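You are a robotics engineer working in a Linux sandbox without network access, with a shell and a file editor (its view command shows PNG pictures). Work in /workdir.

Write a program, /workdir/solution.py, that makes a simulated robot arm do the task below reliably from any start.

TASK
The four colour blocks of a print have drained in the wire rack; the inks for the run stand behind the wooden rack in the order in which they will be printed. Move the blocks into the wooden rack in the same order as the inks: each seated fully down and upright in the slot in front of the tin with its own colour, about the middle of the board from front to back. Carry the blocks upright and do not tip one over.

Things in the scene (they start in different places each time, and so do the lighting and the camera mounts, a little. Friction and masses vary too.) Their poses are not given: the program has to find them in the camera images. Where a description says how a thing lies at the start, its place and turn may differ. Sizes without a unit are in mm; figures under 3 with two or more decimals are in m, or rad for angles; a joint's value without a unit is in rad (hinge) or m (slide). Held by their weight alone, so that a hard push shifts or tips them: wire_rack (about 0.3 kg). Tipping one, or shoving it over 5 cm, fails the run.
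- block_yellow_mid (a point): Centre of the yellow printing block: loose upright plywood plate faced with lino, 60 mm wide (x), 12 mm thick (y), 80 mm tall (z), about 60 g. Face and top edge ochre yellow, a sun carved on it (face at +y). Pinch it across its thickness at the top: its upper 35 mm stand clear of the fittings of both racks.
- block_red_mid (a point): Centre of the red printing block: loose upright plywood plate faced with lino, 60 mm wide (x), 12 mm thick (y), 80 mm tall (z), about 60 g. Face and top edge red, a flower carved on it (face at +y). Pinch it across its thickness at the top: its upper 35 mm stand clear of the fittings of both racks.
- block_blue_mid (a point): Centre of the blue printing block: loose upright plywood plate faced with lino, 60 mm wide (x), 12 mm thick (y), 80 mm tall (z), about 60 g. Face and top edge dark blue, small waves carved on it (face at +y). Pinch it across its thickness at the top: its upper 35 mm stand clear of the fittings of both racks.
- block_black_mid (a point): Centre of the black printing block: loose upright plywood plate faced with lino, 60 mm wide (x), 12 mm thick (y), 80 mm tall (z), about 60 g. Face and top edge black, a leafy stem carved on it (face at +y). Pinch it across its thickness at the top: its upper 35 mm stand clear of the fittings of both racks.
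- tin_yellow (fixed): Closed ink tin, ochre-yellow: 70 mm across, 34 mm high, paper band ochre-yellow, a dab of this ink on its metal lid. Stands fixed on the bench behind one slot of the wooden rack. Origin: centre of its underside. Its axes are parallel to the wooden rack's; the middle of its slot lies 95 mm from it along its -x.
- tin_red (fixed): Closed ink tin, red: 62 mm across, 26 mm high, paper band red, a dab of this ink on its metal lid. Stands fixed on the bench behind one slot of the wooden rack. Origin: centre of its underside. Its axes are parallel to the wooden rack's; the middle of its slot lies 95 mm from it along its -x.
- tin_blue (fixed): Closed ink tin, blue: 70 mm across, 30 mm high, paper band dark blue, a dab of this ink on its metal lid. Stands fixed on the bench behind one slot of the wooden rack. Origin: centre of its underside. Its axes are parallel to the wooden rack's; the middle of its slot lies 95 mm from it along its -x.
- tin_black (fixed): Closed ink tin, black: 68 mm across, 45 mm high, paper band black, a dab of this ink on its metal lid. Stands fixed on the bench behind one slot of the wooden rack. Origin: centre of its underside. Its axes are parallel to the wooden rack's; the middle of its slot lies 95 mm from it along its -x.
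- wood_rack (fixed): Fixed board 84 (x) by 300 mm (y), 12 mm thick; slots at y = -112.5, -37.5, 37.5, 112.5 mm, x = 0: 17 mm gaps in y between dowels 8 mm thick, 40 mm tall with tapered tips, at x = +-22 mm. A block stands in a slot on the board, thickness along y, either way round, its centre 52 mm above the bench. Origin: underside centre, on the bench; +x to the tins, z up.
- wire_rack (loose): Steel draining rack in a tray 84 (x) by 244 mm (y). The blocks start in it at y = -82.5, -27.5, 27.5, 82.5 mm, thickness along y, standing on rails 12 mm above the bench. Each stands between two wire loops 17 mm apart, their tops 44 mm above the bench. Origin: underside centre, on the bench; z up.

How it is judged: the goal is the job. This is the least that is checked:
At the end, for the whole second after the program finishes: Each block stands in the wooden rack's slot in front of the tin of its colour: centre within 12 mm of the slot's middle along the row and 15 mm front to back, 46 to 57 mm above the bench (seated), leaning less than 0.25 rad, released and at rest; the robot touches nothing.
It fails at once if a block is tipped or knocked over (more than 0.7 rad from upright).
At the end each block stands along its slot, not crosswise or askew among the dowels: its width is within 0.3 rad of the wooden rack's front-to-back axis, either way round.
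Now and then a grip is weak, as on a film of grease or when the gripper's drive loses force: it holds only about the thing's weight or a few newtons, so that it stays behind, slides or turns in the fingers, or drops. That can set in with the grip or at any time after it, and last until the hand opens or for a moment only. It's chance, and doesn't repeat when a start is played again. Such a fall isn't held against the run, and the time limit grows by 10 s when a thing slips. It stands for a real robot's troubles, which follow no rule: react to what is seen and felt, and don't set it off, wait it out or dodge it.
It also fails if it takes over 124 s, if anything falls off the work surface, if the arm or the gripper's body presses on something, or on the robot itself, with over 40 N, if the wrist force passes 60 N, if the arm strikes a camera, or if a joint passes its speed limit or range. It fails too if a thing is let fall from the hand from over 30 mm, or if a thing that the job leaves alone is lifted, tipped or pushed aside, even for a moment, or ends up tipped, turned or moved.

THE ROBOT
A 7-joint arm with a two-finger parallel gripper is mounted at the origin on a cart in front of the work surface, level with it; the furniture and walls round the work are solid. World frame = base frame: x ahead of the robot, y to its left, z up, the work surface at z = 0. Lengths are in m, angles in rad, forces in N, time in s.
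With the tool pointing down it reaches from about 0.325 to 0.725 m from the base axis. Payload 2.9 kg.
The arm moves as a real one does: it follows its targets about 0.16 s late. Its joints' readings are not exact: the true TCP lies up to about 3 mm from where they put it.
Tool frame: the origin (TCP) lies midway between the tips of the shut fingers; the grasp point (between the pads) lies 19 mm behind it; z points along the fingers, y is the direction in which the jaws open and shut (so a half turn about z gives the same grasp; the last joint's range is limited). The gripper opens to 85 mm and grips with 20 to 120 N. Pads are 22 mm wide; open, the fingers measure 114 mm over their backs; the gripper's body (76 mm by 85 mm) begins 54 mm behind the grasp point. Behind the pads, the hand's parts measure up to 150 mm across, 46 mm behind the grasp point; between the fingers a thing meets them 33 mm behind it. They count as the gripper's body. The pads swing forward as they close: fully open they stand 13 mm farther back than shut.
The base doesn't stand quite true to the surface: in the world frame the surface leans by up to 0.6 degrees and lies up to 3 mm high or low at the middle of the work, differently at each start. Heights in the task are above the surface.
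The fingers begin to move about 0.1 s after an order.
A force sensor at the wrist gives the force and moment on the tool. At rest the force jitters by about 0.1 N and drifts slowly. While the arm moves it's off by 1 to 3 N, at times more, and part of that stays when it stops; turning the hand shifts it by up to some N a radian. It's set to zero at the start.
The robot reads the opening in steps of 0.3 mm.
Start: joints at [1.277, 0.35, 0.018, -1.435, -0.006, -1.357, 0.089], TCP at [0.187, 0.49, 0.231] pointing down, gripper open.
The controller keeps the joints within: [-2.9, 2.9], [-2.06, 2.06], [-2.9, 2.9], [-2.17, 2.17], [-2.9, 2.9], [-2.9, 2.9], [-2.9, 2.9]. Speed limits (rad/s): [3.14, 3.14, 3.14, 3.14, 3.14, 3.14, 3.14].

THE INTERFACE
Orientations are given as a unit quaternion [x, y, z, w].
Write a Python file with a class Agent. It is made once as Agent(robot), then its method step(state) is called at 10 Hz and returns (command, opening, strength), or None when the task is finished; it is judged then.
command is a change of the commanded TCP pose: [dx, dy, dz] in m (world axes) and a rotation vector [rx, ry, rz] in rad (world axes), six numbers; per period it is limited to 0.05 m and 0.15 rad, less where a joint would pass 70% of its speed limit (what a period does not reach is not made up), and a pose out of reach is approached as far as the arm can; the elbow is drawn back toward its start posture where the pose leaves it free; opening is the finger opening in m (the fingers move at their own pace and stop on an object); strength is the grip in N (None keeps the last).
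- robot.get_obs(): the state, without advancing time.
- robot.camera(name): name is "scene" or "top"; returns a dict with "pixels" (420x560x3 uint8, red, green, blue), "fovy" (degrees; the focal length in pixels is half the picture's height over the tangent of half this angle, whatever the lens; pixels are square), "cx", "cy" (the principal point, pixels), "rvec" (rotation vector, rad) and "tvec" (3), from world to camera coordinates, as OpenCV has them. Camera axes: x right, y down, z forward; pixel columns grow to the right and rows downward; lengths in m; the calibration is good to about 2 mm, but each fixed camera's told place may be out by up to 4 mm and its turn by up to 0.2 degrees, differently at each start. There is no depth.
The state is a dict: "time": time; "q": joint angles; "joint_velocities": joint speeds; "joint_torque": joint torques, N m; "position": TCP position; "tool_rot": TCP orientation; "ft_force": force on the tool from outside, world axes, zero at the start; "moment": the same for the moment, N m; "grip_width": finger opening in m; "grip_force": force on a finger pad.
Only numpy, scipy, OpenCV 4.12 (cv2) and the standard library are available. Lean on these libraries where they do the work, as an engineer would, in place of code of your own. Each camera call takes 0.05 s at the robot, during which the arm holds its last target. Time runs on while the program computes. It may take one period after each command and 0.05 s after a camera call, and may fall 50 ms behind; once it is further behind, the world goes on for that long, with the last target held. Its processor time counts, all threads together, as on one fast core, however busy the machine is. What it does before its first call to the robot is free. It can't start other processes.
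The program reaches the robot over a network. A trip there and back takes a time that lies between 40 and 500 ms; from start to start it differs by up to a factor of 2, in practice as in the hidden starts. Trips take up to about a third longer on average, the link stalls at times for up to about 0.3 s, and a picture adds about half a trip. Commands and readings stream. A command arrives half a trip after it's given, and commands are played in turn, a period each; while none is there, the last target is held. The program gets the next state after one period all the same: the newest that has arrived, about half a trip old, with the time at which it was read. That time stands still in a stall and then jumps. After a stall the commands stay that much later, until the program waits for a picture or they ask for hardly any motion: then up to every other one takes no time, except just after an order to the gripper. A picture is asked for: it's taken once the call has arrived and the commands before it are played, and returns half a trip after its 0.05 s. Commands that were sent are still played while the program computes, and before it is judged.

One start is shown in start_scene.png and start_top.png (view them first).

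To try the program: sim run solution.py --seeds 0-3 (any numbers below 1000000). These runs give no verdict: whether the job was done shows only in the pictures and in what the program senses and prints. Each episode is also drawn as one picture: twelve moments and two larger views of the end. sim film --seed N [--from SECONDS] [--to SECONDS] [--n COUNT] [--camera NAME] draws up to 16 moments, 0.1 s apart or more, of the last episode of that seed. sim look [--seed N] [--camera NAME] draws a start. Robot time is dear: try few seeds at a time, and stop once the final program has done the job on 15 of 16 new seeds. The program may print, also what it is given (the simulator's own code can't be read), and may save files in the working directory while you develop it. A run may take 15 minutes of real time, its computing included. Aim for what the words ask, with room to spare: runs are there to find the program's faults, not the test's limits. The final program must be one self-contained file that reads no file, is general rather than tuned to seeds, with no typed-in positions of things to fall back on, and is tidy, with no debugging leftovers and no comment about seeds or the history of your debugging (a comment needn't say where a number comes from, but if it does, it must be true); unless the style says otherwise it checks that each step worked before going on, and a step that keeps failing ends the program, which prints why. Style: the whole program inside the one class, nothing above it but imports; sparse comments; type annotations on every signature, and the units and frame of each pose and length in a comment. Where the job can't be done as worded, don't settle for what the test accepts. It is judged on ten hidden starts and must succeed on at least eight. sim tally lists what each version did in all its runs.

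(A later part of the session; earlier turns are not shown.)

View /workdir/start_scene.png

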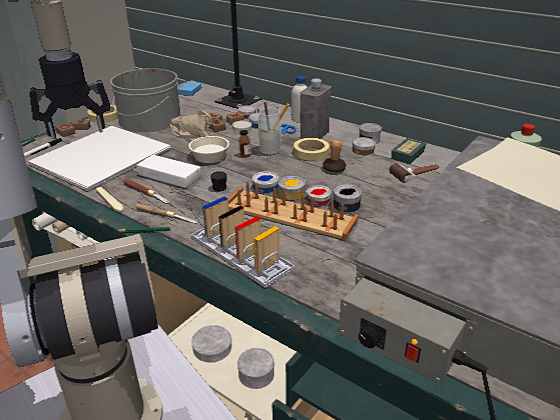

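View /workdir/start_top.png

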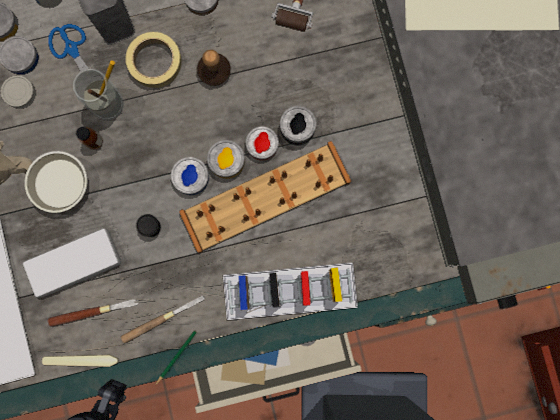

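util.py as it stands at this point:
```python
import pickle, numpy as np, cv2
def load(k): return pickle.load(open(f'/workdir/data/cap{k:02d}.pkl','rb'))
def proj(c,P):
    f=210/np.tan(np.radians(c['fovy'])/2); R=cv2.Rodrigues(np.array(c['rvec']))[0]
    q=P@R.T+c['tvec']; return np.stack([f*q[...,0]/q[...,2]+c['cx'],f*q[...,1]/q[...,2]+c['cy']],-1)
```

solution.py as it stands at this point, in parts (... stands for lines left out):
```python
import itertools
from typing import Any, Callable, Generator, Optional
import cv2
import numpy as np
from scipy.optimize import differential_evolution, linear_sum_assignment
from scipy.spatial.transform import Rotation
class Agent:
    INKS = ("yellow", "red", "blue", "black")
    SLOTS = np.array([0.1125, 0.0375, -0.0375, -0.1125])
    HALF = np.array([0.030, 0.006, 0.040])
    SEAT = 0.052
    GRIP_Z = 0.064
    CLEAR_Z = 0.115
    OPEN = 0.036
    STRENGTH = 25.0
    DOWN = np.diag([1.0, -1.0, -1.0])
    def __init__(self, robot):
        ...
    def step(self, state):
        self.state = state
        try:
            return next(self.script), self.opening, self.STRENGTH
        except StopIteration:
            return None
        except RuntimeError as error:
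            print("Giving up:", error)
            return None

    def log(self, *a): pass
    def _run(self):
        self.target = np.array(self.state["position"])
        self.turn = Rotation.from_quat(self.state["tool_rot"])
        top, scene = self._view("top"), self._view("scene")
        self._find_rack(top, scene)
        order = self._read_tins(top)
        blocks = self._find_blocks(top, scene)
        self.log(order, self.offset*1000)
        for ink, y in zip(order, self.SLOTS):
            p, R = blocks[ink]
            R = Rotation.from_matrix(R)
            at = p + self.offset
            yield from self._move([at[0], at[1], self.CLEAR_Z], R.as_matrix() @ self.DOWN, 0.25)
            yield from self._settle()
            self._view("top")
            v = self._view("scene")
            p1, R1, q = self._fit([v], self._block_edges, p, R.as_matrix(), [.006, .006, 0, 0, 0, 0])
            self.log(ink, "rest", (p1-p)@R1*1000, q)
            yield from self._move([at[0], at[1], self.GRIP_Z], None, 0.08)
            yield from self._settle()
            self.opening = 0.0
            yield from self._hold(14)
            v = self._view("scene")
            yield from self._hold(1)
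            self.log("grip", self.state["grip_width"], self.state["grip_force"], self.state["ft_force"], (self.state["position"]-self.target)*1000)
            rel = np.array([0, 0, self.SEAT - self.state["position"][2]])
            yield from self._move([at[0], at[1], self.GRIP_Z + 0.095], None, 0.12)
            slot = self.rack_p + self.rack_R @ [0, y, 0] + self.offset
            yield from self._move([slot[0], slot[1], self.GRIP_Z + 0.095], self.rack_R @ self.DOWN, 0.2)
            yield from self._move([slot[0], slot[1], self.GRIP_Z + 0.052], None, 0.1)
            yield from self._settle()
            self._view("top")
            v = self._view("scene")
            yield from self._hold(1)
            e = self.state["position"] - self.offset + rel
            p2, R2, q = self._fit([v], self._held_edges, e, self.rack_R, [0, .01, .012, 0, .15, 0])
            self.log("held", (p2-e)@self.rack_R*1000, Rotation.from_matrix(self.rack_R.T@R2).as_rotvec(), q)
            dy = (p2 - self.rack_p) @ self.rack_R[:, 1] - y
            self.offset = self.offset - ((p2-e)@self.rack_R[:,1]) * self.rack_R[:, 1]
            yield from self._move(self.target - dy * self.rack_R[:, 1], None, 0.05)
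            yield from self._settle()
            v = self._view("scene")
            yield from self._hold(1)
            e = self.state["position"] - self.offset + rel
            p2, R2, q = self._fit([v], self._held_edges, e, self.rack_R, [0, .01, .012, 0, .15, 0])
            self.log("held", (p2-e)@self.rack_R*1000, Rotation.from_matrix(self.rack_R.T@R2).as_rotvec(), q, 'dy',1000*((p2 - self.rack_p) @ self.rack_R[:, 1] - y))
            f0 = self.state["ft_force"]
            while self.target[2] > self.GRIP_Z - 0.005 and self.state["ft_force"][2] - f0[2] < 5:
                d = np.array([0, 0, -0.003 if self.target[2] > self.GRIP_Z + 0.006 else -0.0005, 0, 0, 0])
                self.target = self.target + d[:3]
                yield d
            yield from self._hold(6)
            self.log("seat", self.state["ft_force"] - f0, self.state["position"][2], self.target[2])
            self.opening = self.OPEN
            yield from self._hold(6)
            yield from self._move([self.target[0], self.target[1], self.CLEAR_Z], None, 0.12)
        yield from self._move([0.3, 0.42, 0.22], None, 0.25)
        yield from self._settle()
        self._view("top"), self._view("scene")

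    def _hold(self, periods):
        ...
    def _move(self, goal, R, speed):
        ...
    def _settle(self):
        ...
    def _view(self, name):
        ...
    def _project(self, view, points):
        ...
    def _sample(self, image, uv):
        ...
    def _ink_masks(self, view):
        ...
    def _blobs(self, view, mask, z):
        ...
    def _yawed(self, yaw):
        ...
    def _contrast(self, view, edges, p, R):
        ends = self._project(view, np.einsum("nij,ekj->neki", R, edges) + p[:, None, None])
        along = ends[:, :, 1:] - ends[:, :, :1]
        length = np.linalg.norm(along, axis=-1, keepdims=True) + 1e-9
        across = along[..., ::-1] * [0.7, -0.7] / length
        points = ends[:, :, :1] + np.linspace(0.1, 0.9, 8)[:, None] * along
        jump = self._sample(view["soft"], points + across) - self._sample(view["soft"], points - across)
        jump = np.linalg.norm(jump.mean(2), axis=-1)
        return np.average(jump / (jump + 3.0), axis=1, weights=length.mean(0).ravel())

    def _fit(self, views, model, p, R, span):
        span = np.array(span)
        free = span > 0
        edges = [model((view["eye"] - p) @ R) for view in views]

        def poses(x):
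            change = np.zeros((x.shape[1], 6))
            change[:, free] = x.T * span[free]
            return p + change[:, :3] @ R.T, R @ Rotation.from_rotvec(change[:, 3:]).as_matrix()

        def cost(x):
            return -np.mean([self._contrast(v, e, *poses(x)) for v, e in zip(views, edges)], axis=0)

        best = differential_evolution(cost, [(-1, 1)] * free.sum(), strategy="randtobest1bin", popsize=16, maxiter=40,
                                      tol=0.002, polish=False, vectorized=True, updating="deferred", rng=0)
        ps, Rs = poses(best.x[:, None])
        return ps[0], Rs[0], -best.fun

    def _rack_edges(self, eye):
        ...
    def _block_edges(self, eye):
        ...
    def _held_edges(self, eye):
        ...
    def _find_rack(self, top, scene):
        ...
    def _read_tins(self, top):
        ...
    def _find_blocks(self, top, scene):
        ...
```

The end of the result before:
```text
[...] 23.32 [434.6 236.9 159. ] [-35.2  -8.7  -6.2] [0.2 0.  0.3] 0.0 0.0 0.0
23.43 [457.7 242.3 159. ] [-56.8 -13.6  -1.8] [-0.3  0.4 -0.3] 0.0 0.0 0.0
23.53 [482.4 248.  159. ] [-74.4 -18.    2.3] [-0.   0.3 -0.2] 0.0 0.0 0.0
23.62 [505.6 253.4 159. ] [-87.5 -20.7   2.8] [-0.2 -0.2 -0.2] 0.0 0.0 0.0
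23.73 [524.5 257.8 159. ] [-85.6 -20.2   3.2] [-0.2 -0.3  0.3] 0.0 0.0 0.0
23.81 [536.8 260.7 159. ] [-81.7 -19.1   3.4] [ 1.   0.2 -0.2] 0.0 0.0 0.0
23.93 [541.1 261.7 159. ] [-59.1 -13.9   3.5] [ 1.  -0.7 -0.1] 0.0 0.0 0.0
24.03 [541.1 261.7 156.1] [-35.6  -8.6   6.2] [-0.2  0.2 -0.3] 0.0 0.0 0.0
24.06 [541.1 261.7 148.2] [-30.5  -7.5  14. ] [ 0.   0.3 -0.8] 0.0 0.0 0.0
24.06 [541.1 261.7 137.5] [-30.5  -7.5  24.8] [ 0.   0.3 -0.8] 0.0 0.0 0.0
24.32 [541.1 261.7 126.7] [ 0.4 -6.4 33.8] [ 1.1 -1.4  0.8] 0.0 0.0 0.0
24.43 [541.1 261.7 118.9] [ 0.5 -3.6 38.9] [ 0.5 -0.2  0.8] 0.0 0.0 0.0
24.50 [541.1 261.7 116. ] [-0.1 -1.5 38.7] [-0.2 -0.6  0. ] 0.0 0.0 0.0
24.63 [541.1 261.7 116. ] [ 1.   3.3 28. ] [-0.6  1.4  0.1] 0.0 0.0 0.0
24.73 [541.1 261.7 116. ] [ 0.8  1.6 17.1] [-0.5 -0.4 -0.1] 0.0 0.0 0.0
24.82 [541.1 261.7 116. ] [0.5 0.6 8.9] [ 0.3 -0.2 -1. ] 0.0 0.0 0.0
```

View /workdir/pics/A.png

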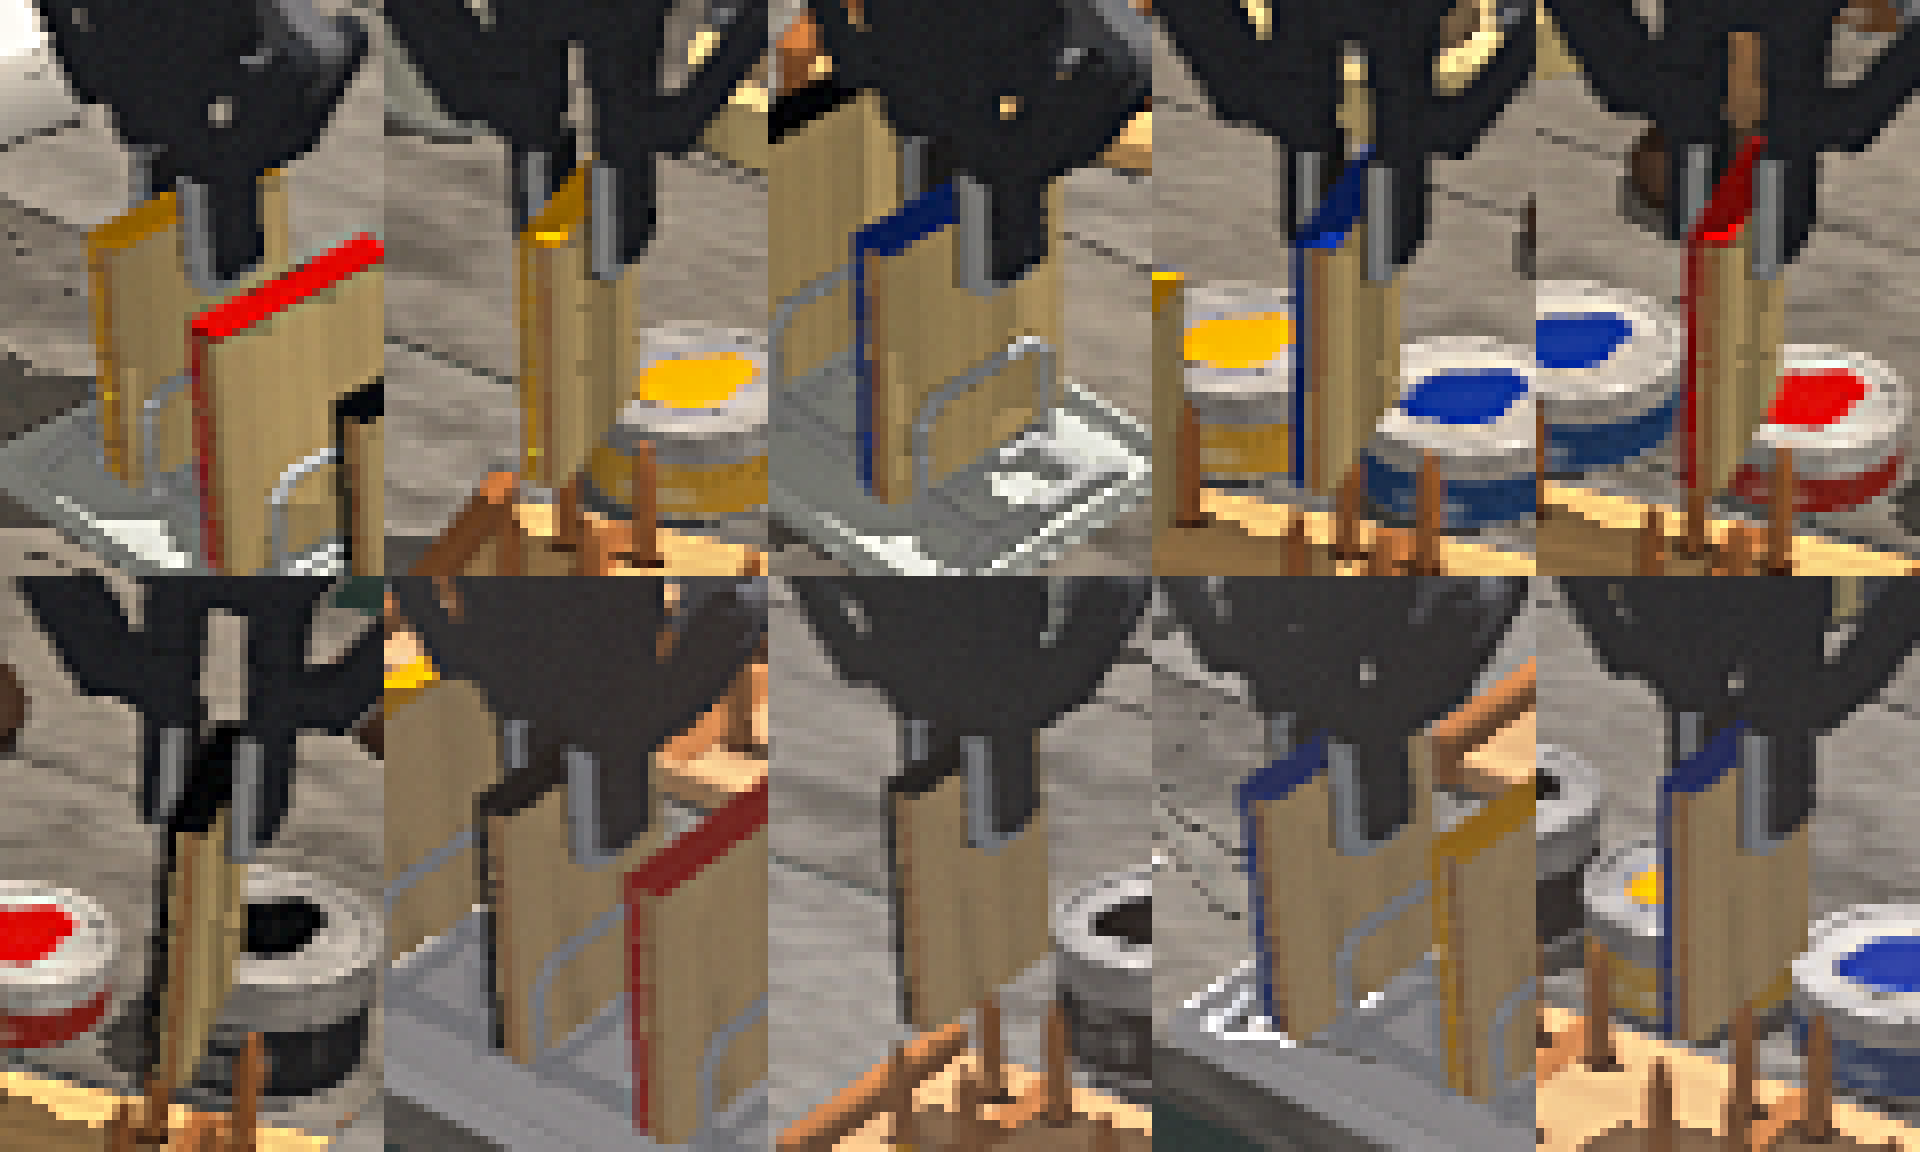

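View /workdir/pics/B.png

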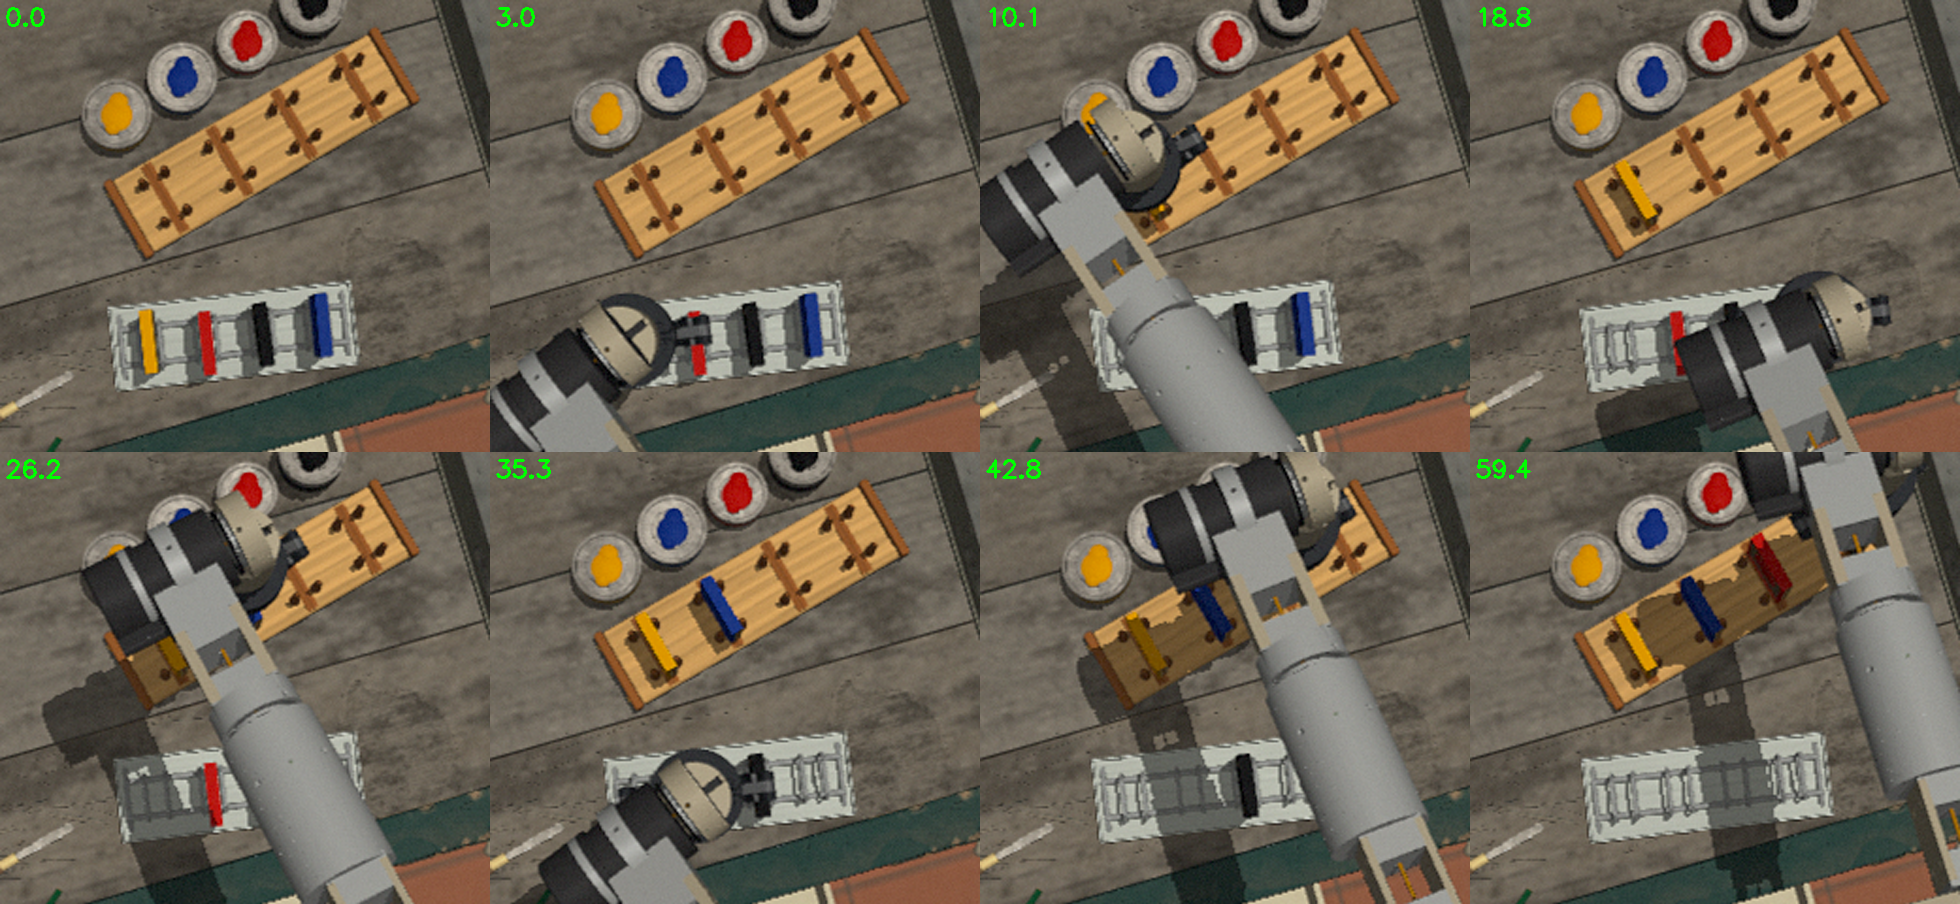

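```bash
cd /workdir; cat > solution.py <<'E'
import itertools
from collections.abc import Callable, Generator, Sequence
from typing import Any

import cv2
import numpy as np
from scipy.optimize import differential_evolution, linear_sum_assignment
from scipy.spatial.transform import Rotation


class Agent:
    """Moves the printing blocks from the wire rack to the slots in front of their inks.

    Lengths are in m, angles in rad, forces in N. A pose is (position, rotation matrix).
    Robot frame: the world frame as the joints' readings give it; TCP poses are in it.
    Bench frame: the world frame as the top camera gives it; things' poses are in it.
    """

    Pose = tuple[np.ndarray, np.ndarray]
    View = dict[str, np.ndarray]
    Steps = Generator[np.ndarray, None, Any]  # yields TCP commands (m, rad; robot frame)

    INKS = ("yellow", "red", "blue", "black")
    SLOTS = (0.1125, 0.0375, -0.0375, -0.1125)  # m, y in the wooden rack's frame
    HALF = np.array([0.030, 0.006, 0.040])  # m, half sizes in the block's frame
    PINCH = np.array([0.0, 0.0, 0.026])  # m, middle of the pinched patch in the block's frame
    SEAT = 0.052  # m above the bench, centre of a block in either rack
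    BOARD = 0.012  # m above the bench, floor of a slot
    TIPS = 0.052  # m above the bench, tips of the dowels
    CARRY = 0.110  # m above the bench, lowest point of hand or load in transit
    BITE = 0.028  # m from a block's top down to the finger tips
    OPEN = 0.040  # m between the pads, which centres the fingers between neighbouring blocks
    STRENGTH = 25.0  # N
    TOUCH = 4.0  # N upward on the tool that counts as contact
    TRIES = 4
    UP = np.array([0.0, 0.0, 1.0])
    TOOL_DOWN = np.diag([1.0, -1.0, -1.0])  # tool axes in the frame of a pinched block

    def __init__(self, robot: Any) -> None:
        self.robot = robot
        self.opening = self.OPEN
        self.scene_shift = np.zeros(3)  # m, moves the scene camera's told place into the bench frame
        self.offset = np.zeros(3)  # m, robot frame minus bench frame
        self.blocks: dict[str, Agent.Pose] = {}  # centres, bench frame
        self.script = self._run()

    def step(self, state: dict[str, Any]) -> tuple[np.ndarray, float, float] | None:
        self.state = state
        try:
            return next(self.script), self.opening, self.STRENGTH
        except StopIteration:
            print("All four blocks stand in their slots.")
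        except RuntimeError as error:
            print("Giving up:", error)
        return None

    def log(self, *a): pass  #DBG

    # The job

    def _run(self) -> Steps:
        self._adopt_pose()
        lookout = self.target, self.turn.as_matrix()  # TCP, robot frame: clear of both cameras' views
        top, scene = self._view("top"), self._view("scene")
        self._find_rack(top, scene)
        self.slots = self._read_tins(top)  # ink -> pose of the seated block, bench frame
        tries = dict.fromkeys(self.slots, 0)
        while True:
            for ink in self.INKS:
                self.blocks[ink] = self._locate(ink, top, scene)
            ink = next((ink for ink in self.slots if not self._seated(ink)), None)
            if ink is None:
                return
            if tries[ink] == self.TRIES:
                raise RuntimeError(f"the {ink} block is not in its slot after {self.TRIES} tries")
            tries[ink] += 1
            if (yield from self._pick(ink)):
                yield from self._place(ink, scene)
            yield from self._let_go()
            yield from self._move(*lookout, speed=0.35)
            top, scene = self._view("top"), self._view("scene")

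    def _seated(self, ink: str) -> bool:
        (p, R), (slot, axes) = self.blocks[ink], self.slots[ink]
        near = (np.abs((p - slot) @ axes) < [0.010, 0.007, 0.006]).all()
        return bool(near and R[2, 2] > np.cos(0.2) and abs(R[:, 0] @ axes[:, 0]) > np.cos(0.2))

    def _pick(self, ink: str) -> Steps:
        """Pinches the block and lifts it a little; returns whether it came along."""
        p, R = self.blocks[ink]
        upright = self._yawed(np.arctan2(R[1, 0], R[0, 0]))
        top = p[2] + self.HALF[2]  # m above the bench
        x, y, _ = p + self.offset
        yield from self._move((x, y, max(top, self.CARRY) + 0.02), upright @ self.TOOL_DOWN, speed=0.3)
        yield from self._settle()
        yield from self._move((x, y, top + 0.010), upright @ self.TOOL_DOWN, speed=0.08)
        if (yield from self._lower(top - 0.012, 0.015)) or (yield from self._lower(top - self.BITE, 0.04)):
            print(f"A finger met something beside the {ink} block.")
            return False
        yield from self._hold(3)
        for _ in range(self.TRIES):
            self.opening = 0.0
            yield from self._hold(6)
            yield from self._settle()
            self.log("grip", ink, self.state["grip_width"], self.state["grip_force"], self.state["ft_force"])  #DBG
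            if self._firm():
                break
            print(f"The grip on the {ink} block is not firm.")
            self.opening = self.OPEN
            yield from self._hold(6)
        else:
            return False

        # The pads stand the block upright and centre it between them.
        tcp, hand = self._hand()
        centre = (p - tcp) @ hand * [1, 0, 1]
        facing = np.sign(R[:, 1] @ hand[:, 1])
        self.load = centre + self.PINCH, np.diag([facing, facing, 1.0])  # pinch pose, hand frame
        start = self.target
        yield from self._move(start + 0.022 * self.UP, speed=0.05)
        slid = yield from self._look_at_load()
        if self._firm() and slid is not None and abs(slid) < 0.006:
            return True
        print(f"The {ink} block did not follow the fingers.")
        if self._holding():
            yield from self._lower(start[2], 0.02)
        return False

    def _place(self, ink: str, background: View) -> Steps:
        """Carries the block to its slot and lowers it until it is seated."""
        slot, axes = self.slots[ink]
        yield from self._move(self.target + (self.CARRY - self._sole()) * self.UP, speed=0.12)
        yield from self._move(self._over(slot, axes, self.CARRY), axes @ self.TOOL_DOWN, speed=0.2)
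        hover = self.TIPS + 0.018  # m above the bench, underside of the block
        for _ in range(self.TRIES):
            if self._holding():
                yield from self._move(self._over(slot, axes, hover), axes @ self.TOOL_DOWN, speed=0.08)
                slid = yield from self._look_at_load(background)
            if not self._holding():
                print(f"The {ink} block has slipped out of the fingers.")
                return
            if slid is None:
                continue
            goal = self._over(slot, axes, self.TIPS + 0.008)
            self.log("  correct", (goal - self.target) @ axes * 1000)  #DBG
            yield from self._move(goal, axes @ self.TOOL_DOWN, speed=0.03)
            reach = self.target[2] - self._sole()  # m from the block's underside up to the TCP
            touched = False
            for height, speed in ((self.TIPS - 0.012, 0.02), (self.BOARD + 0.008, 0.05), (self.BOARD - 0.007, 0.008)):
                touched = touched or (yield from self._lower(height + reach, speed))
            height = self.state["position"][2] - reach
            self.log("  seat", touched, height * 1000, self.push, self.state["grip_force"])  #DBG
            if height < self.BOARD + 0.012 or not self._holding():
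                return
            print(f"The {ink} block caught on the dowels.")
            slot = slot + 0.002 * np.sign(self.push @ axes[:, 1]) * axes[:, 1]
        yield from self._put_back(ink)
        raise RuntimeError(f"the {ink} block cannot be lined up with its slot")

    def _put_back(self, ink: str) -> Steps:
        p, R = self.blocks[ink]
        axes = self._yawed(np.arctan2(R[1, 0], R[0, 0]))
        yield from self._hold(1)

    def _let_go(self) -> Steps:
        self.opening = self.OPEN
        yield from self._hold(5)
        yield from self._move((*self.target[:2], max(self.target[2], self.CARRY + 0.03)), speed=0.12)

    # The load

    def _holding(self) -> bool:
        return 0.008 < self.state["grip_width"] < 0.016

    def _firm(self) -> bool:
        return self._holding() and self.state["grip_force"] > 0.5 * self.STRENGTH

    def _hand(self) -> Pose:
        """The hand frame (at the TCP, z up, y across the pads) in the bench frame."""
        return self.target - self.offset, self.turn.as_matrix() @ self.TOOL_DOWN

    def _sole(self) -> float:
        """Height of the held block's lowest corner, m above the bench."""
        (tcp, hand), (pinch, R) = self._hand(), self.load
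        return tcp[2] + hand[2] @ (pinch - R @ self.PINCH) - np.abs((hand @ R)[2]) @ self.HALF

    def _over(self, slot: np.ndarray, axes: np.ndarray, height: float) -> np.ndarray:
        """TCP position (m, robot frame) that holds the block over a slot (bench frame), height m above the bench."""
        pinch, R = self.load
        x, y, _ = slot + self.offset - axes @ (pinch - R @ self.PINCH)
        return np.array([x, y, self.target[2] + height - self._sole()])

    def _look_at_load(self, background: View | None = None) -> Steps:
        """Measures the held block; returns how far it has slid along z (m), or None if it is not seen."""
        scene = yield from self._settle()
        if background is not None:
            scene["background"] = background["soft"]
        (tcp, hand), (pinch, R) = self._hand(), self.load
        (p, seen), score = self._fit([scene], self._held_edges, (tcp + hand @ pinch, hand @ R), (0, 0.010, 0.025, 0, 0.25, 0))
        _, aside, slid = (p - tcp) @ hand - pinch
        self.log("  load", aside * 1000, slid * 1000, Rotation.from_matrix((hand @ R).T @ seen).as_rotvec()[1], score, self.offset * 1000, self.state["grip_force"], self.state["ft_force"])  #DBG
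        if score < 0.28 or not self._holding():
            return None
        # A block cannot shift across the pads, so a sideways miss is calibration error.
        self.offset = self.offset - aside * hand[:, 1] * [1, 1, 0]
        self.load = pinch + slid * self.UP, hand.T @ seen
        return slid

    # Motion

    def _adopt_pose(self) -> None:
        """Counts further moves from the measured TCP pose (robot frame), which cancels the arm's steady error."""
        self.target = np.array(self.state["position"])
        self.turn = Rotation.from_quat(self.state["tool_rot"])

    def _hold(self, periods: int) -> Steps:
        for _ in range(periods):
            yield np.zeros(6)

    def _settle(self) -> Steps:
        """Returns a scene view of the arm at rest; a picture waits for the commands before it."""
        yield from self._hold(5)
        scene = self._view("scene")
        self.state = self.robot.get_obs()
        self._adopt_pose()
        return scene

    def _move(self, goal: Sequence[float], R: np.ndarray | None = None, *, speed: float) -> Steps:
        """Moves the TCP smoothly to a pose (m, robot frame) at a mean speed in m/s."""
        shift = np.asarray(goal) - self.target
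        twist = np.zeros(3) if R is None else (Rotation.from_matrix(R) * self.turn.inv()).as_rotvec()
        periods = 2 + int(10 * max(np.linalg.norm(shift) / speed, np.linalg.norm(twist) / 0.7))
        for share in np.diff(0.5 - 0.5 * np.cos(np.linspace(0, np.pi, periods + 1))):
            self.target = self.target + share * shift
            self.turn = Rotation.from_rotvec(share * twist) * self.turn
            yield share * np.r_[shift, twist]

    def _lower(self, z: float, speed: float) -> Steps:
        """Lowers the TCP to z (m, robot frame) at speed m/s; on contact it eases off and returns True."""
        read_at = None
        while self.target[2] > z + 1e-6:
            self.push = self.state["ft_force"] - self.rest_force  # N, robot frame
            if self.push[2] > self.TOUCH:
                rise = max(0.0, self.state["position"][2] - self.target[2] - 0.001)
                self.target = self.target + rise * self.UP
                yield np.r_[rise * self.UP, 0, 0, 0]
                return True
            drop = 0.0 if self.state["time"] == read_at else min(0.1 * speed, self.target[2] - z)
            read_at = self.state["time"]
            self.target = self.target - drop * self.UP
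            yield np.r_[-drop * self.UP, 0, 0, 0]
        return False

    # Finding things

    def _find_rack(self, top: View, scene: View) -> None:
        """Finds the wooden rack and makes the scene camera agree with the top one about its place."""
        wood = cv2.inRange(cv2.cvtColor(top["rgb"], cv2.COLOR_RGB2HSV), (7, 85, 70), (32, 255, 255))
        boxes = self._blobs(top, cv2.morphologyEx(wood, cv2.MORPH_CLOSE, np.ones((3, 3))), self.BOARD)
        fits = []
        for x, y, angle, _, _ in sorted(boxes, key=lambda box: abs(box[3] - 0.32) + abs(box[4] - 0.086))[:3]:
            guess = np.array([x, y, 0.0]), self._yawed(angle + np.pi / 2)
            fits.append(self._fit([top], self._rack_edges, guess, (0.006, 0.008, 0, 0, 0, 0.04)))
        self.rack, score = max(fits, key=lambda fit: fit[1], default=(None, 0.0))  # bench frame
        if score < 0.28:
            raise RuntimeError("the top camera does not see the wooden rack")
        (seen, _), score2 = self._fit([scene], self._rack_edges, self.rack, (0.020, 0.016, 0, 0, 0, 0))
        if score2 < 0.28:
            raise RuntimeError("the scene camera does not see the wooden rack")
        self.scene_shift = self.rack[0] - seen
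        self.log("rack", self.rack[0] * 1000, [round(f[1], 2) for f in fits], score2, self.scene_shift * 1000)  #DBG
        scene["eye"] = scene["eye"] + self.scene_shift
        self.offset = -0.5 * self.scene_shift

    def _read_tins(self, top: View) -> dict[str, Pose]:
        """Each ink's slot (bench frame), the farthest from the scene camera first so that none gets hidden."""
        origin, axes = self.rack
        lids = [origin + axes @ (0.095, y, 0.034) for y in self.SLOTS]
        share = np.array([[self._ink_share(top, ink, (lid, axes), (0.007, 0.007, 0)) for ink in self.INKS] for lid in lids])
        rows, inks = linear_sum_assignment(share, maximize=True)
        self.log("tins", [self.INKS[i] for i in inks], share[rows, inks])  #DBG
        if np.sort(share[rows, inks])[1] < 0.5:
            raise RuntimeError("the inks on the tins cannot be told apart")
        return {self.INKS[i]: (origin + axes @ (0, y, self.SEAT), axes) for i, y in zip(inks, self.SLOTS)}

    def _locate(self, ink: str, top: View, scene: View) -> Pose:
        """Pose of a standing block (bench frame), sought where it is expected, then wherever its ink shows."""
        guesses = [self.blocks[ink], self.slots[ink]] if ink in self.blocks else []
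        boxes = [box for box in self._blobs(top, self._ink_mask(top, ink), self.SEAT + self.HALF[2])
                 if 0.05 < box[3] < 0.075 and 0.007 < box[4] < 0.035]
        guesses += [(np.array([x, y, self.SEAT]), self._yawed(angle)) for x, y, angle, _, _ in boxes]
        for guess in guesses:
            (p, R), score = self._fit([top], self._block_edges, guess, (0.010, 0.012, 0, 0, 0, 0.15))
            if self._ink_share(top, ink, (p, R), (0.024, 0.002, self.HALF[2])) < 0.6 or score < 0.3:
                continue
            s0 = score  #DBG
            (p, R), score = max((self._fit([top, scene], self._block_edges, (p, R @ np.diag([s, s, 1])), (0.003, 0.008, 0.005, 0.2, 0, 0.05))
                                 for s in (1, -1)), key=lambda fit: fit[1])
            self.log(" ", ink, p * 1000, Rotation.from_matrix(R).as_euler("ZYX"), s0, score, self._ink_share(top, ink, (p, R), (0.024, 0.002, self.HALF[2])), (p - self.slots[ink][0]) @ self.rack[1] * 1000)  #DBG
            if score > 0.35:
                return p, R
        raise RuntimeError(f"the {ink} block is not seen standing anywhere")

    def _yawed(self, yaw: float) -> np.ndarray:
        """Upright axes with x along yaw (rad) or its opposite, whichever points away from the robot."""
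        return Rotation.from_euler("z", (yaw + np.pi / 2) % np.pi - np.pi / 2).as_matrix()

    # Edge models: pairs of end points seen from an eye, all in m in the thing's frame

    def _rack_edges(self, eye: np.ndarray) -> np.ndarray:
        sides = [[(x, y - 0.0375, self.BOARD), (x, y + 0.0375, self.BOARD)] for x in (-0.042, 0.042) for y in self.SLOTS]
        stripes = [[(-0.038, y + d, self.BOARD), (0.038, y + d, self.BOARD)] for y in self.SLOTS for d in (-0.006, 0.006)]
        radius = 0.004 * np.cross(eye, self.UP) / np.linalg.norm(eye[:2])
        dowels = [np.array([(x, y + d, 0.014), (x, y + d, 0.044)]) + side * radius
                  for x, y, d, side in itertools.product((-0.022, 0.022), self.SLOTS, (-0.0125, 0.0125), (-1, 1))]
        return np.array(sides + stripes + dowels)

    def _block_edges(self, eye: np.ndarray) -> np.ndarray:
        near = np.copysign(self.HALF[0], eye[0])
        edges = [[(near, 0.003, -self.HALF[2]), (near, 0.003, self.HALF[2])]]  # seam between lino and plywood
        for axes, signs in itertools.product(([0, 1], [0, 2], [1, 2]), itertools.product((-1, 1), repeat=2)):
            if (eye[axes] * signs > self.HALF[axes]).any():
                edge = np.array([-self.HALF, self.HALF])
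                edge[:, axes] = self.HALF[axes] * signs
                edges.append(edge)
        return np.array(edges)

    def _held_edges(self, eye: np.ndarray) -> np.ndarray:
        """The edges that the fingers leave in sight, measured from the pinch."""
        edges = self._block_edges(eye)
        behind = (edges[..., 2] > 0) & (edges[..., 0] * eye[0] < 0)
        on_top = (edges[..., 2] > 0).all(axis=1, keepdims=True)
        edges[behind & on_top, 0] *= -0.4
        edges[behind & ~on_top, 2] = 0.010
        return edges[~behind.all(axis=1)] - self.PINCH

    # Pictures

    def _view(self, name: str) -> View:
        """A picture with the camera's place ("eye", m, bench frame) and its map from rays to pixels."""
        shot = self.robot.camera(name)
        rgb = shot["pixels"]
        focal = rgb.shape[0] / 2 / np.tan(np.radians(shot["fovy"]) / 2)
        R = Rotation.from_rotvec(shot["rvec"]).as_matrix()
        return {
            "rgb": rgb,
            "soft": cv2.GaussianBlur(np.sqrt(rgb.astype(np.float32)), (0, 0), 0.5),
            "lens": np.array([[focal, 0, shot["cx"]], [0, focal, shot["cy"]], [0, 0, 1]]) @ R,
            "eye": -R.T @ shot["tvec"] + (self.scene_shift if name == "scene" else 0),
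        }

    def _project(self, view: View, points: np.ndarray) -> np.ndarray:
        """Pixels of points given in m in the bench frame."""
        rays = (points - view["eye"]) @ view["lens"].T
        return rays[..., :2] / rays[..., 2:]

    def _sample(self, image: np.ndarray, pixels: np.ndarray) -> np.ndarray:
        grid = pixels.reshape(len(pixels), -1, 2).astype(np.float32)
        values = cv2.remap(image, grid, None, cv2.INTER_LINEAR, borderMode=cv2.BORDER_REPLICATE)
        return values.reshape(*pixels.shape[:-1], -1)

    def _ink_mask(self, view: View, ink: str) -> np.ndarray:
        h, s, v = cv2.split(cv2.cvtColor(view["rgb"], cv2.COLOR_RGB2HSV))
        if ink == "yellow":
            return (h > 15) & (h < 36) & (s > 165) & (v > 70)
        if ink == "red":
            return ((h < 6) | (h > 172)) & (s > 130) & (v > 50)
        if ink == "blue":
            return (h > 104) & (h < 128) & (s > 90) & (v > 35)
        return (v < 0.7 * np.median(v[::4, ::4])) & (s < 110)

    def _ink_share(self, view: View, ink: str, pose: Pose, corner: Sequence[float]) -> float:
        """How much of a level patch shows the ink; pose in the bench frame, corner in m in that pose's frame."""
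        grid = np.array(list(itertools.product(np.linspace(-1, 1, 7), np.linspace(-1, 1, 5), [1])))
        pixels = self._project(view, pose[0] + (grid * corner) @ pose[1].T)
        return float(self._sample(self._ink_mask(view, ink).astype(np.float32), pixels).mean())

    def _blobs(self, view: View, mask: np.ndarray, z: float) -> list[tuple[float, ...]]:
        """Boxes (x, y, direction, length, width; m and rad, bench frame) round the blobs, taken to lie at height z."""
        boxes = []
        for contour in cv2.findContours(mask.astype(np.uint8), cv2.RETR_LIST, cv2.CHAIN_APPROX_NONE)[0]:
            if len(contour) >= 30:
                rays = np.c_[contour[:, 0], np.ones(len(contour))] @ np.linalg.inv(view["lens"]).T
                points = view["eye"] + rays * (z - view["eye"][2]) / rays[:, 2:]
                centre, size, angle = cv2.minAreaRect(points[:, :2].astype(np.float32))
                boxes.append((*centre, np.radians(angle + 90 * (size[0] < size[1])), max(size), min(size)))
        return boxes

    def _contrast(self, view: View, edges: np.ndarray, poses: Pose) -> np.ndarray:
        """For each of many poses (bench frame), how sharply the colour changes across the edges, 0 to 1."""
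        ends = self._project(view, np.einsum("nij,ekj->neki", poses[1], edges, optimize=True) + poses[0][:, None, None])
        along = ends[:, :, 1:] - ends[:, :, :1]
        length = np.linalg.norm(along, axis=-1, keepdims=True) + 1e-9
        across = along[..., ::-1] * [0.7, -0.7] / length
        points = ends[:, :, :1] + np.linspace(0.1, 0.9, 8)[:, None] * along

        def jump(image: np.ndarray) -> np.ndarray:
            return (self._sample(image, points + across) - self._sample(image, points - across)).mean(axis=2)

        now = jump(view["soft"])
        size = np.linalg.norm(now, axis=-1)
        if "background" in view:
            size = np.minimum(size, np.linalg.norm(now - jump(view["background"]), axis=-1))
        return np.average(size / (size + 3.0), axis=1, weights=length.mean(axis=0).ravel())

    def _fit(self, views: list[View], model: Callable[[np.ndarray], np.ndarray], guess: Pose,
             span: Sequence[float]) -> tuple[Pose, float]:
        """Best pose (bench frame) and its contrast within span (3 shifts in m, 3 turns in rad; the guess's axes)."""
        p, R = guess
        span = np.array(span)
        free = span > 0
        edges = [model((view["eye"] - p) @ R) for view in views]

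        def poses(x: np.ndarray) -> Agent.Pose:
            change = np.zeros((x.shape[1], 6))
            change[:, free] = x.T * span[free]
            return p + change[:, :3] @ R.T, R @ Rotation.from_rotvec(change[:, 3:]).as_matrix()

        def cost(x: np.ndarray) -> np.ndarray:
            tried = poses(x)
            contrast = np.mean([self._contrast(view, e, tried) for view, e in zip(views, edges)], axis=0)
            return 0.02 * (x ** 2).sum(axis=0) - contrast

        start = np.random.default_rng(0).uniform(-1, 1, (free.sum(), 1500))
        start *= np.linspace(0, 1, 1500) ** 0.3
        best = differential_evolution(cost, [(-1, 1)] * free.sum(), init=start.T[np.argsort(cost(start))[:50]],
                                      strategy="randtobest1bin", maxiter=30, tol=0.003, polish=False,
                                      vectorized=True, updating="deferred", rng=0)
        ps, Rs = poses(best.x[:, None])
        return (ps[0], Rs[0]), -best.fun
E
python3 - <<'E'
s=open('/workdir/solution.py').read()
s=s.replace('''        self.turn = Rotation.from_quat(self.state["tool_rot"])

    def _hold''','''        self.turn = Rotation.from_quat(self.state["tool_rot"])
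        self.rest_force = np.array(self.state["ft_force"])

    def _hold''')
open('/workdir/work.py','w').write(s)
E
cat > off.py <<'E'
import pickle,sys,time,numpy as np,cv2
from util import load
import work
np.set_printoptions(precision=2,suppress=True,linewidth=200)
class R:
    def camera(s,n): return s.d[n]
class A(work.Agent):
    quiet=False
    def log(s,*a):
        if not s.quiet: print(*[round(x,3) if isinstance(x,float) else x for x in a])
def start(d,quiet=False):
    r=R(); r.d=d; a=A(r); a.quiet=quiet
    t,s=a._view('top'),a._view('scene'); a._find_rack(t,s); a.slots=a._read_tins(t)
    for i in a.INKS: a.blocks[i]=a._locate(i,t,s)
    return a,t,s
if __name__=='__main__':
    for k in range(12):
        t0=time.process_time(); start(load(k)); print(k,'time',time.process_time()-t0)
E
OMP_NUM_THREADS=1 python3 off.py
```

```text
rack [600.72 192.3    0.  ] [np.float64(0.46), np.float64(0.09), np.float64(0.09)] 0.482 [-2.34  6.87  0.  ]
tins ['yellow', 'blue', 'red', 'black'] [1.   1.   1.   0.78]
  yellow [403.5  307.33  53.2 ] [0.09 0.   0.04] 0.671 0.579 1.0 [-116.62   83.78    1.2 ]
  red [400.86 252.33  53.75] [ 0.09 -0.    0.03] 0.658 0.588 1.0 [-145.62  186.97    1.75]
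  blue [416.16 140.93  52.9 ] [ 0.08 -0.   -0.01] 0.651 0.587 1.0 [-186.29    7.14    0.9 ]
  black [218.48 243.41  53.57] [ 1.82 -0.    0.  ] 0.486 0.316 0.534 [-309.42  342.67    1.57]
  black [409.01 197.87  52.24] [-3.02  0.    0.02] 0.637 0.59 0.988 [-164.92  210.39    0.24]
0 time 2.936332433
rack [556.78 243.32   0.  ] [np.float64(0.47), np.float64(0.1), np.float64(0.1)] 0.53 [4.6  0.49 0.  ]
tins ['blue', 'red', 'black', 'yellow'] [1. 1. 1. 1.]
  yellow [403.   217.87  49.66] [ 0.64 -0.   -0.01] 0.603 0.552 1.0 [-150.68  152.4    -2.34]
  red [437.77 175.71  49.94] [0.67 0.   0.01] 0.644 0.538 1.0 [-136.28  -50.32   -2.06]
  blue [366.48 259.    48.35] [ 0.64 -0.   -0.03] 0.544 0.495 1.0 [-167.11  -20.11   -3.65]
  black [475.49 132.89  51.18] [ 0.66  0.   -0.01] 0.705 0.604 1.0 [-119.45  -29.85   -0.82]
1 time 2.5649866469999996
rack [550.97 224.36   0.  ] [np.float64(0.4), np.float64(0.09), np.float64(0.08)] 0.463 [-0.6  -3.77  0.  ]
tins ['black', 'yellow', 'blue', 'red'] [0.98 1.   1.   1.  ]
  yellow [397.94 227.45  52.69] [-2.95  0.    0.01] 0.692 0.55 1.0 [-146.17    7.89    0.69]
  red [418.15 120.14  52.36] [0.2 0.  0. ] 0.644 0.541 1.0 [-156.5    49.18    0.36]
  blue [375.39 279.18  54.06] [0.21 0.   0.03] 0.524 0.485 1.0 [-153.5   138.84    2.06]
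  black [410.8  172.52  52.94] [ 0.23 -0.    0.01] 0.676 0.546 1.0 [-149.04 -123.45    0.94]
2 time 2.559543359
rack [591.38 166.26   0.  ] [np.float64(0.49), np.float64(0.09), np.float64(0.1)] 0.514 [ 7.17 -1.32  0.  ]
tins ['black', 'yellow', 'blue', 'red'] [0.8 1.  1.  1. ]
  yellow [397.99 223.66  52.29] [0.66 0.   0.  ] 0.713 0.6 1.0 [-167.75   74.54    0.29]
  red [429.41 177.41  51.13] [ 0.72 -0.    0.  ] 0.628 0.553 1.0 [-151.43  171.06   -0.87]
  blue [357.28 261.87  50.35] [0.67 0.   0.02] 0.558 0.521 1.0 [-195.33  198.08   -1.65]
  black [462.84 134.37  51.43] [0.68 0.   0.01] 0.6 0.567 0.933 [-132.22 -104.93   -0.57]
3 time 2.73783025
rack [580.98 198.61   0.  ] [np.float64(0.42), np.float64(0.09), np.float64(0.15)] 0.494 [-2.26 -2.17  0.  ]
tins ['blue', 'black', 'yellow', 'red'] [1.   0.93 1.   1.  ]
  yellow [391.27 250.59  53.07] [ 0.58 -0.    0.01] 0.682 0.583 1.0 [-166.34  142.49    1.07]
  red [ 281.01 -220.44   52.19] [-2.9  -0.   -0.03] 0.359 0.246 0.647 [-409.04 -200.98    0.19]
  red [449.24 156.    53.59] [ 0.59  0.   -0.  ] 0.687 0.583 1.0 [-138.44  110.12    1.59]
  blue [424.03 205.54  53.97] [ 0.59 -0.    0.01] 0.588 0.537 1.0 [-148.13  -60.14    1.97]
  black [216.51 241.51  52.41] [ 1.81 -0.   -0.  ] 0.473 0.31 0.625 [-336.16  109.73    0.41]
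  black [483.89 112.21  52.62] [ 0.59  0.   -0.01] 0.695 0.598 1.0 [-118.05  -91.86    0.62]
4 time 3.2962711120000012
rack [588.45 187.32   0.  ] [np.float64(0.43), np.float64(0.09), np.float64(0.08)] 0.504 [1.47 3.18 0.  ]
tins ['yellow', 'black', 'blue', 'red'] [1.   0.93 1.   1.  ]
  yellow [439.34 225.68  52.19] [ 0.26 -0.   -0.  ] 0.627 0.572 1.0 [-127.28  -25.87    0.19]
  red [452.92 173.14  51.39] [0.31 0.   0.  ] 0.674 0.62 1.0 [-132.31  145.1    -0.61]
  blue [469.29 121.81  52.36] [0.26 0.   0.  ] 0.65 0.597 1.0 [-134.31   16.25    0.36]
  black [481.43  66.97  51.15] [ 0.26  0.   -0.03] 0.659 0.62 1.0 [-141.48 -114.45   -0.85]
5 time 2.845048880000002
rack [580.31 224.64   0.  ] [np.float64(0.39), np.float64(0.07), np.float64(0.09)] 0.463 [-2.58 -6.39  0.  ]
tins ['blue', 'yellow', 'red', 'black'] [1. 1. 1. 1.]
  yellow [453.17  79.31  53.77] [ 0.02 -0.   -0.01] 0.559 0.532 1.0 [-171.18 -126.83    1.77]
  red [452.47 133.92  52.89] [0.03 0.   0.01] 0.601 0.542 1.0 [-152.04   -0.69    0.89]
  blue [463.23  22.45  52.62] [ 0.02 -0.   -0.02] 0.596 0.537 1.0 [-182.42 -258.47    0.62]
  black [457.56 189.14  52.64] [ 0.01 -0.   -0.01] 0.636 0.581 1.0 [-127.27  123.93    0.64]
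6 time 3.268344293000002
rack [585.77 212.81   0.  ] [np.float64(0.44), np.float64(0.1), np.float64(0.09)] 0.527 [3.99 0.97 0.  ]
tins ['red', 'black', 'yellow', 'blue'] [1.   0.97 1.   1.  ]
  yellow [516.03  36.21  51.53] [0.5  0.   0.01] 0.66 0.56 1.0 [-124.06 -106.24   -0.47]
  red [461.83 131.56  51.98] [0.52 0.   0.  ] 0.689 0.57 1.0 [-143.8  -148.35   -0.02]
  blue [426.71 174.    51.34] [0.55 0.   0.01] 0.655 0.558 1.0 [-162.97  128.29   -0.66]
  black [483.66  78.11  49.81] [ 0.5  -0.   -0.03] 0.671 0.549 1.0 [-140.81 -131.01   -2.19]
7 time 3.2045700120000014
rack [593.95 211.79   0.  ] [np.float64(0.37), np.float64(0.09), np.float64(0.08)] 0.418 [-4.31 -3.55  0.  ]
tins ['yellow', 'red', 'black', 'blue'] [1.   1.   0.99 1.  ]
  yellow [421.27 152.93  53.4 ] [ 0.6  -0.    0.01] 0.592 0.498 1.0 [-182.43 -114.83    1.4 ]
  red [451.64 106.51  53.1 ] [ 0.64 -0.    0.  ] 0.626 0.528 1.0 [-167.97  -93.39    1.1 ]
  blue [487.66  63.89  52.38] [ 0.63  0.   -0.01] 0.634 0.55 1.0 [-146.96    4.92    0.38]
  black [517.29  17.47  52.11] [ 0.64  0.   -0.02] 0.573 0.552 1.0 [-133.21 -123.4     0.11]
8 time 3.017672607999998
rack [596.31 216.25   0.  ] [np.float64(0.43), np.float64(0.09), np.float64(0.09)] 0.503 [ 6.03 -3.44  0.  ]
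tins ['red', 'blue', 'black', 'yellow'] [1. 1. 1. 1.]
  yellow [445.22 228.75  52.47] [ 0.49 -0.   -0.01] 0.627 0.572 1.0 [-129.53  191.3     0.47]
  red [527.47  84.62  52.65] [ 0.53 -0.   -0.01] 0.67 0.6 1.0 [-120.48 -199.4     0.65]
  blue [474.88 181.5   52.59] [ 0.55 -0.   -0.  ] 0.661 0.564 1.0 [-124.14  -14.23    0.59]
  black [499.11 132.59  52.09] [ 0.53 -0.   -0.01] 0.677 0.629 1.0 [-124.37    6.19    0.09]
9 time 3.0217084639999996
rack [570.66 302.55   0.  ] [np.float64(0.44), np.float64(0.09), np.float64(0.15)] 0.485 [-2.89 -0.44  0.  ]
tins ['black', 'blue', 'red', 'yellow'] [1. 1. 1. 1.]
  yellow [420.7  265.07  52.59] [0.25 0.   0.02] 0.612 0.546 1.0 [-150.73  146.76    0.59]
  red [413.22 320.24  52.62] [0.26 0.   0.03] 0.592 0.529 1.0 [-132.49  124.37    0.62]
  blue [449.82 157.93  53.87] [ 0.3 -0.   0. ] 0.659 0.557 1.0 [-173.11 -111.98    1.87]
  black [435.54 210.7   52.45] [0.24 0.   0.01] 0.647 0.55 1.0 [-162.03 -133.46    0.45]
10 time 3.0998269430000036
rack [543.17 221.53   0.  ] [np.float64(0.51), np.float64(0.1), np.float64(0.07)] 0.413 [3.23 4.26 0.  ]
tins ['red', 'yellow', 'blue', 'black'] [1.   1.   1.   0.56]
  yellow [414.24 230.55  51.66] [ 0.3  -0.   -0.01] 0.689 0.588 1.0 [-121.19    7.43   -0.34]
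  red [431.29 178.72  50.65] [ 0.3  -0.   -0.02] 0.639 0.563 1.0 [-119.41 -122.11   -1.35]
  blue [451.74 127.26  52.68] [ 0.33  0.   -0.01] 0.598 0.541 1.0 [-114.27  -27.23    0.68]
Traceback (most recent call last):
  File "/workdir/off.py", line 18, in <module>
    t0=time.process_time(); start(load(k)); print(k,'time',time.process_time()-t0)
                            ~~~~~^^^^^^^^^
  File "/workdir/off.py", line 14, in start
    for i in a.INKS: a.blocks[i]=a._locate(i,t,s)
                                 ~~~~~~~~~^^^^^^^
  File "/workdir/work.py", line 303, in _locate
    raise RuntimeError(f"the {ink} block is not seen standing anywhere")
RuntimeError: the black block is not seen standing anywhere
```

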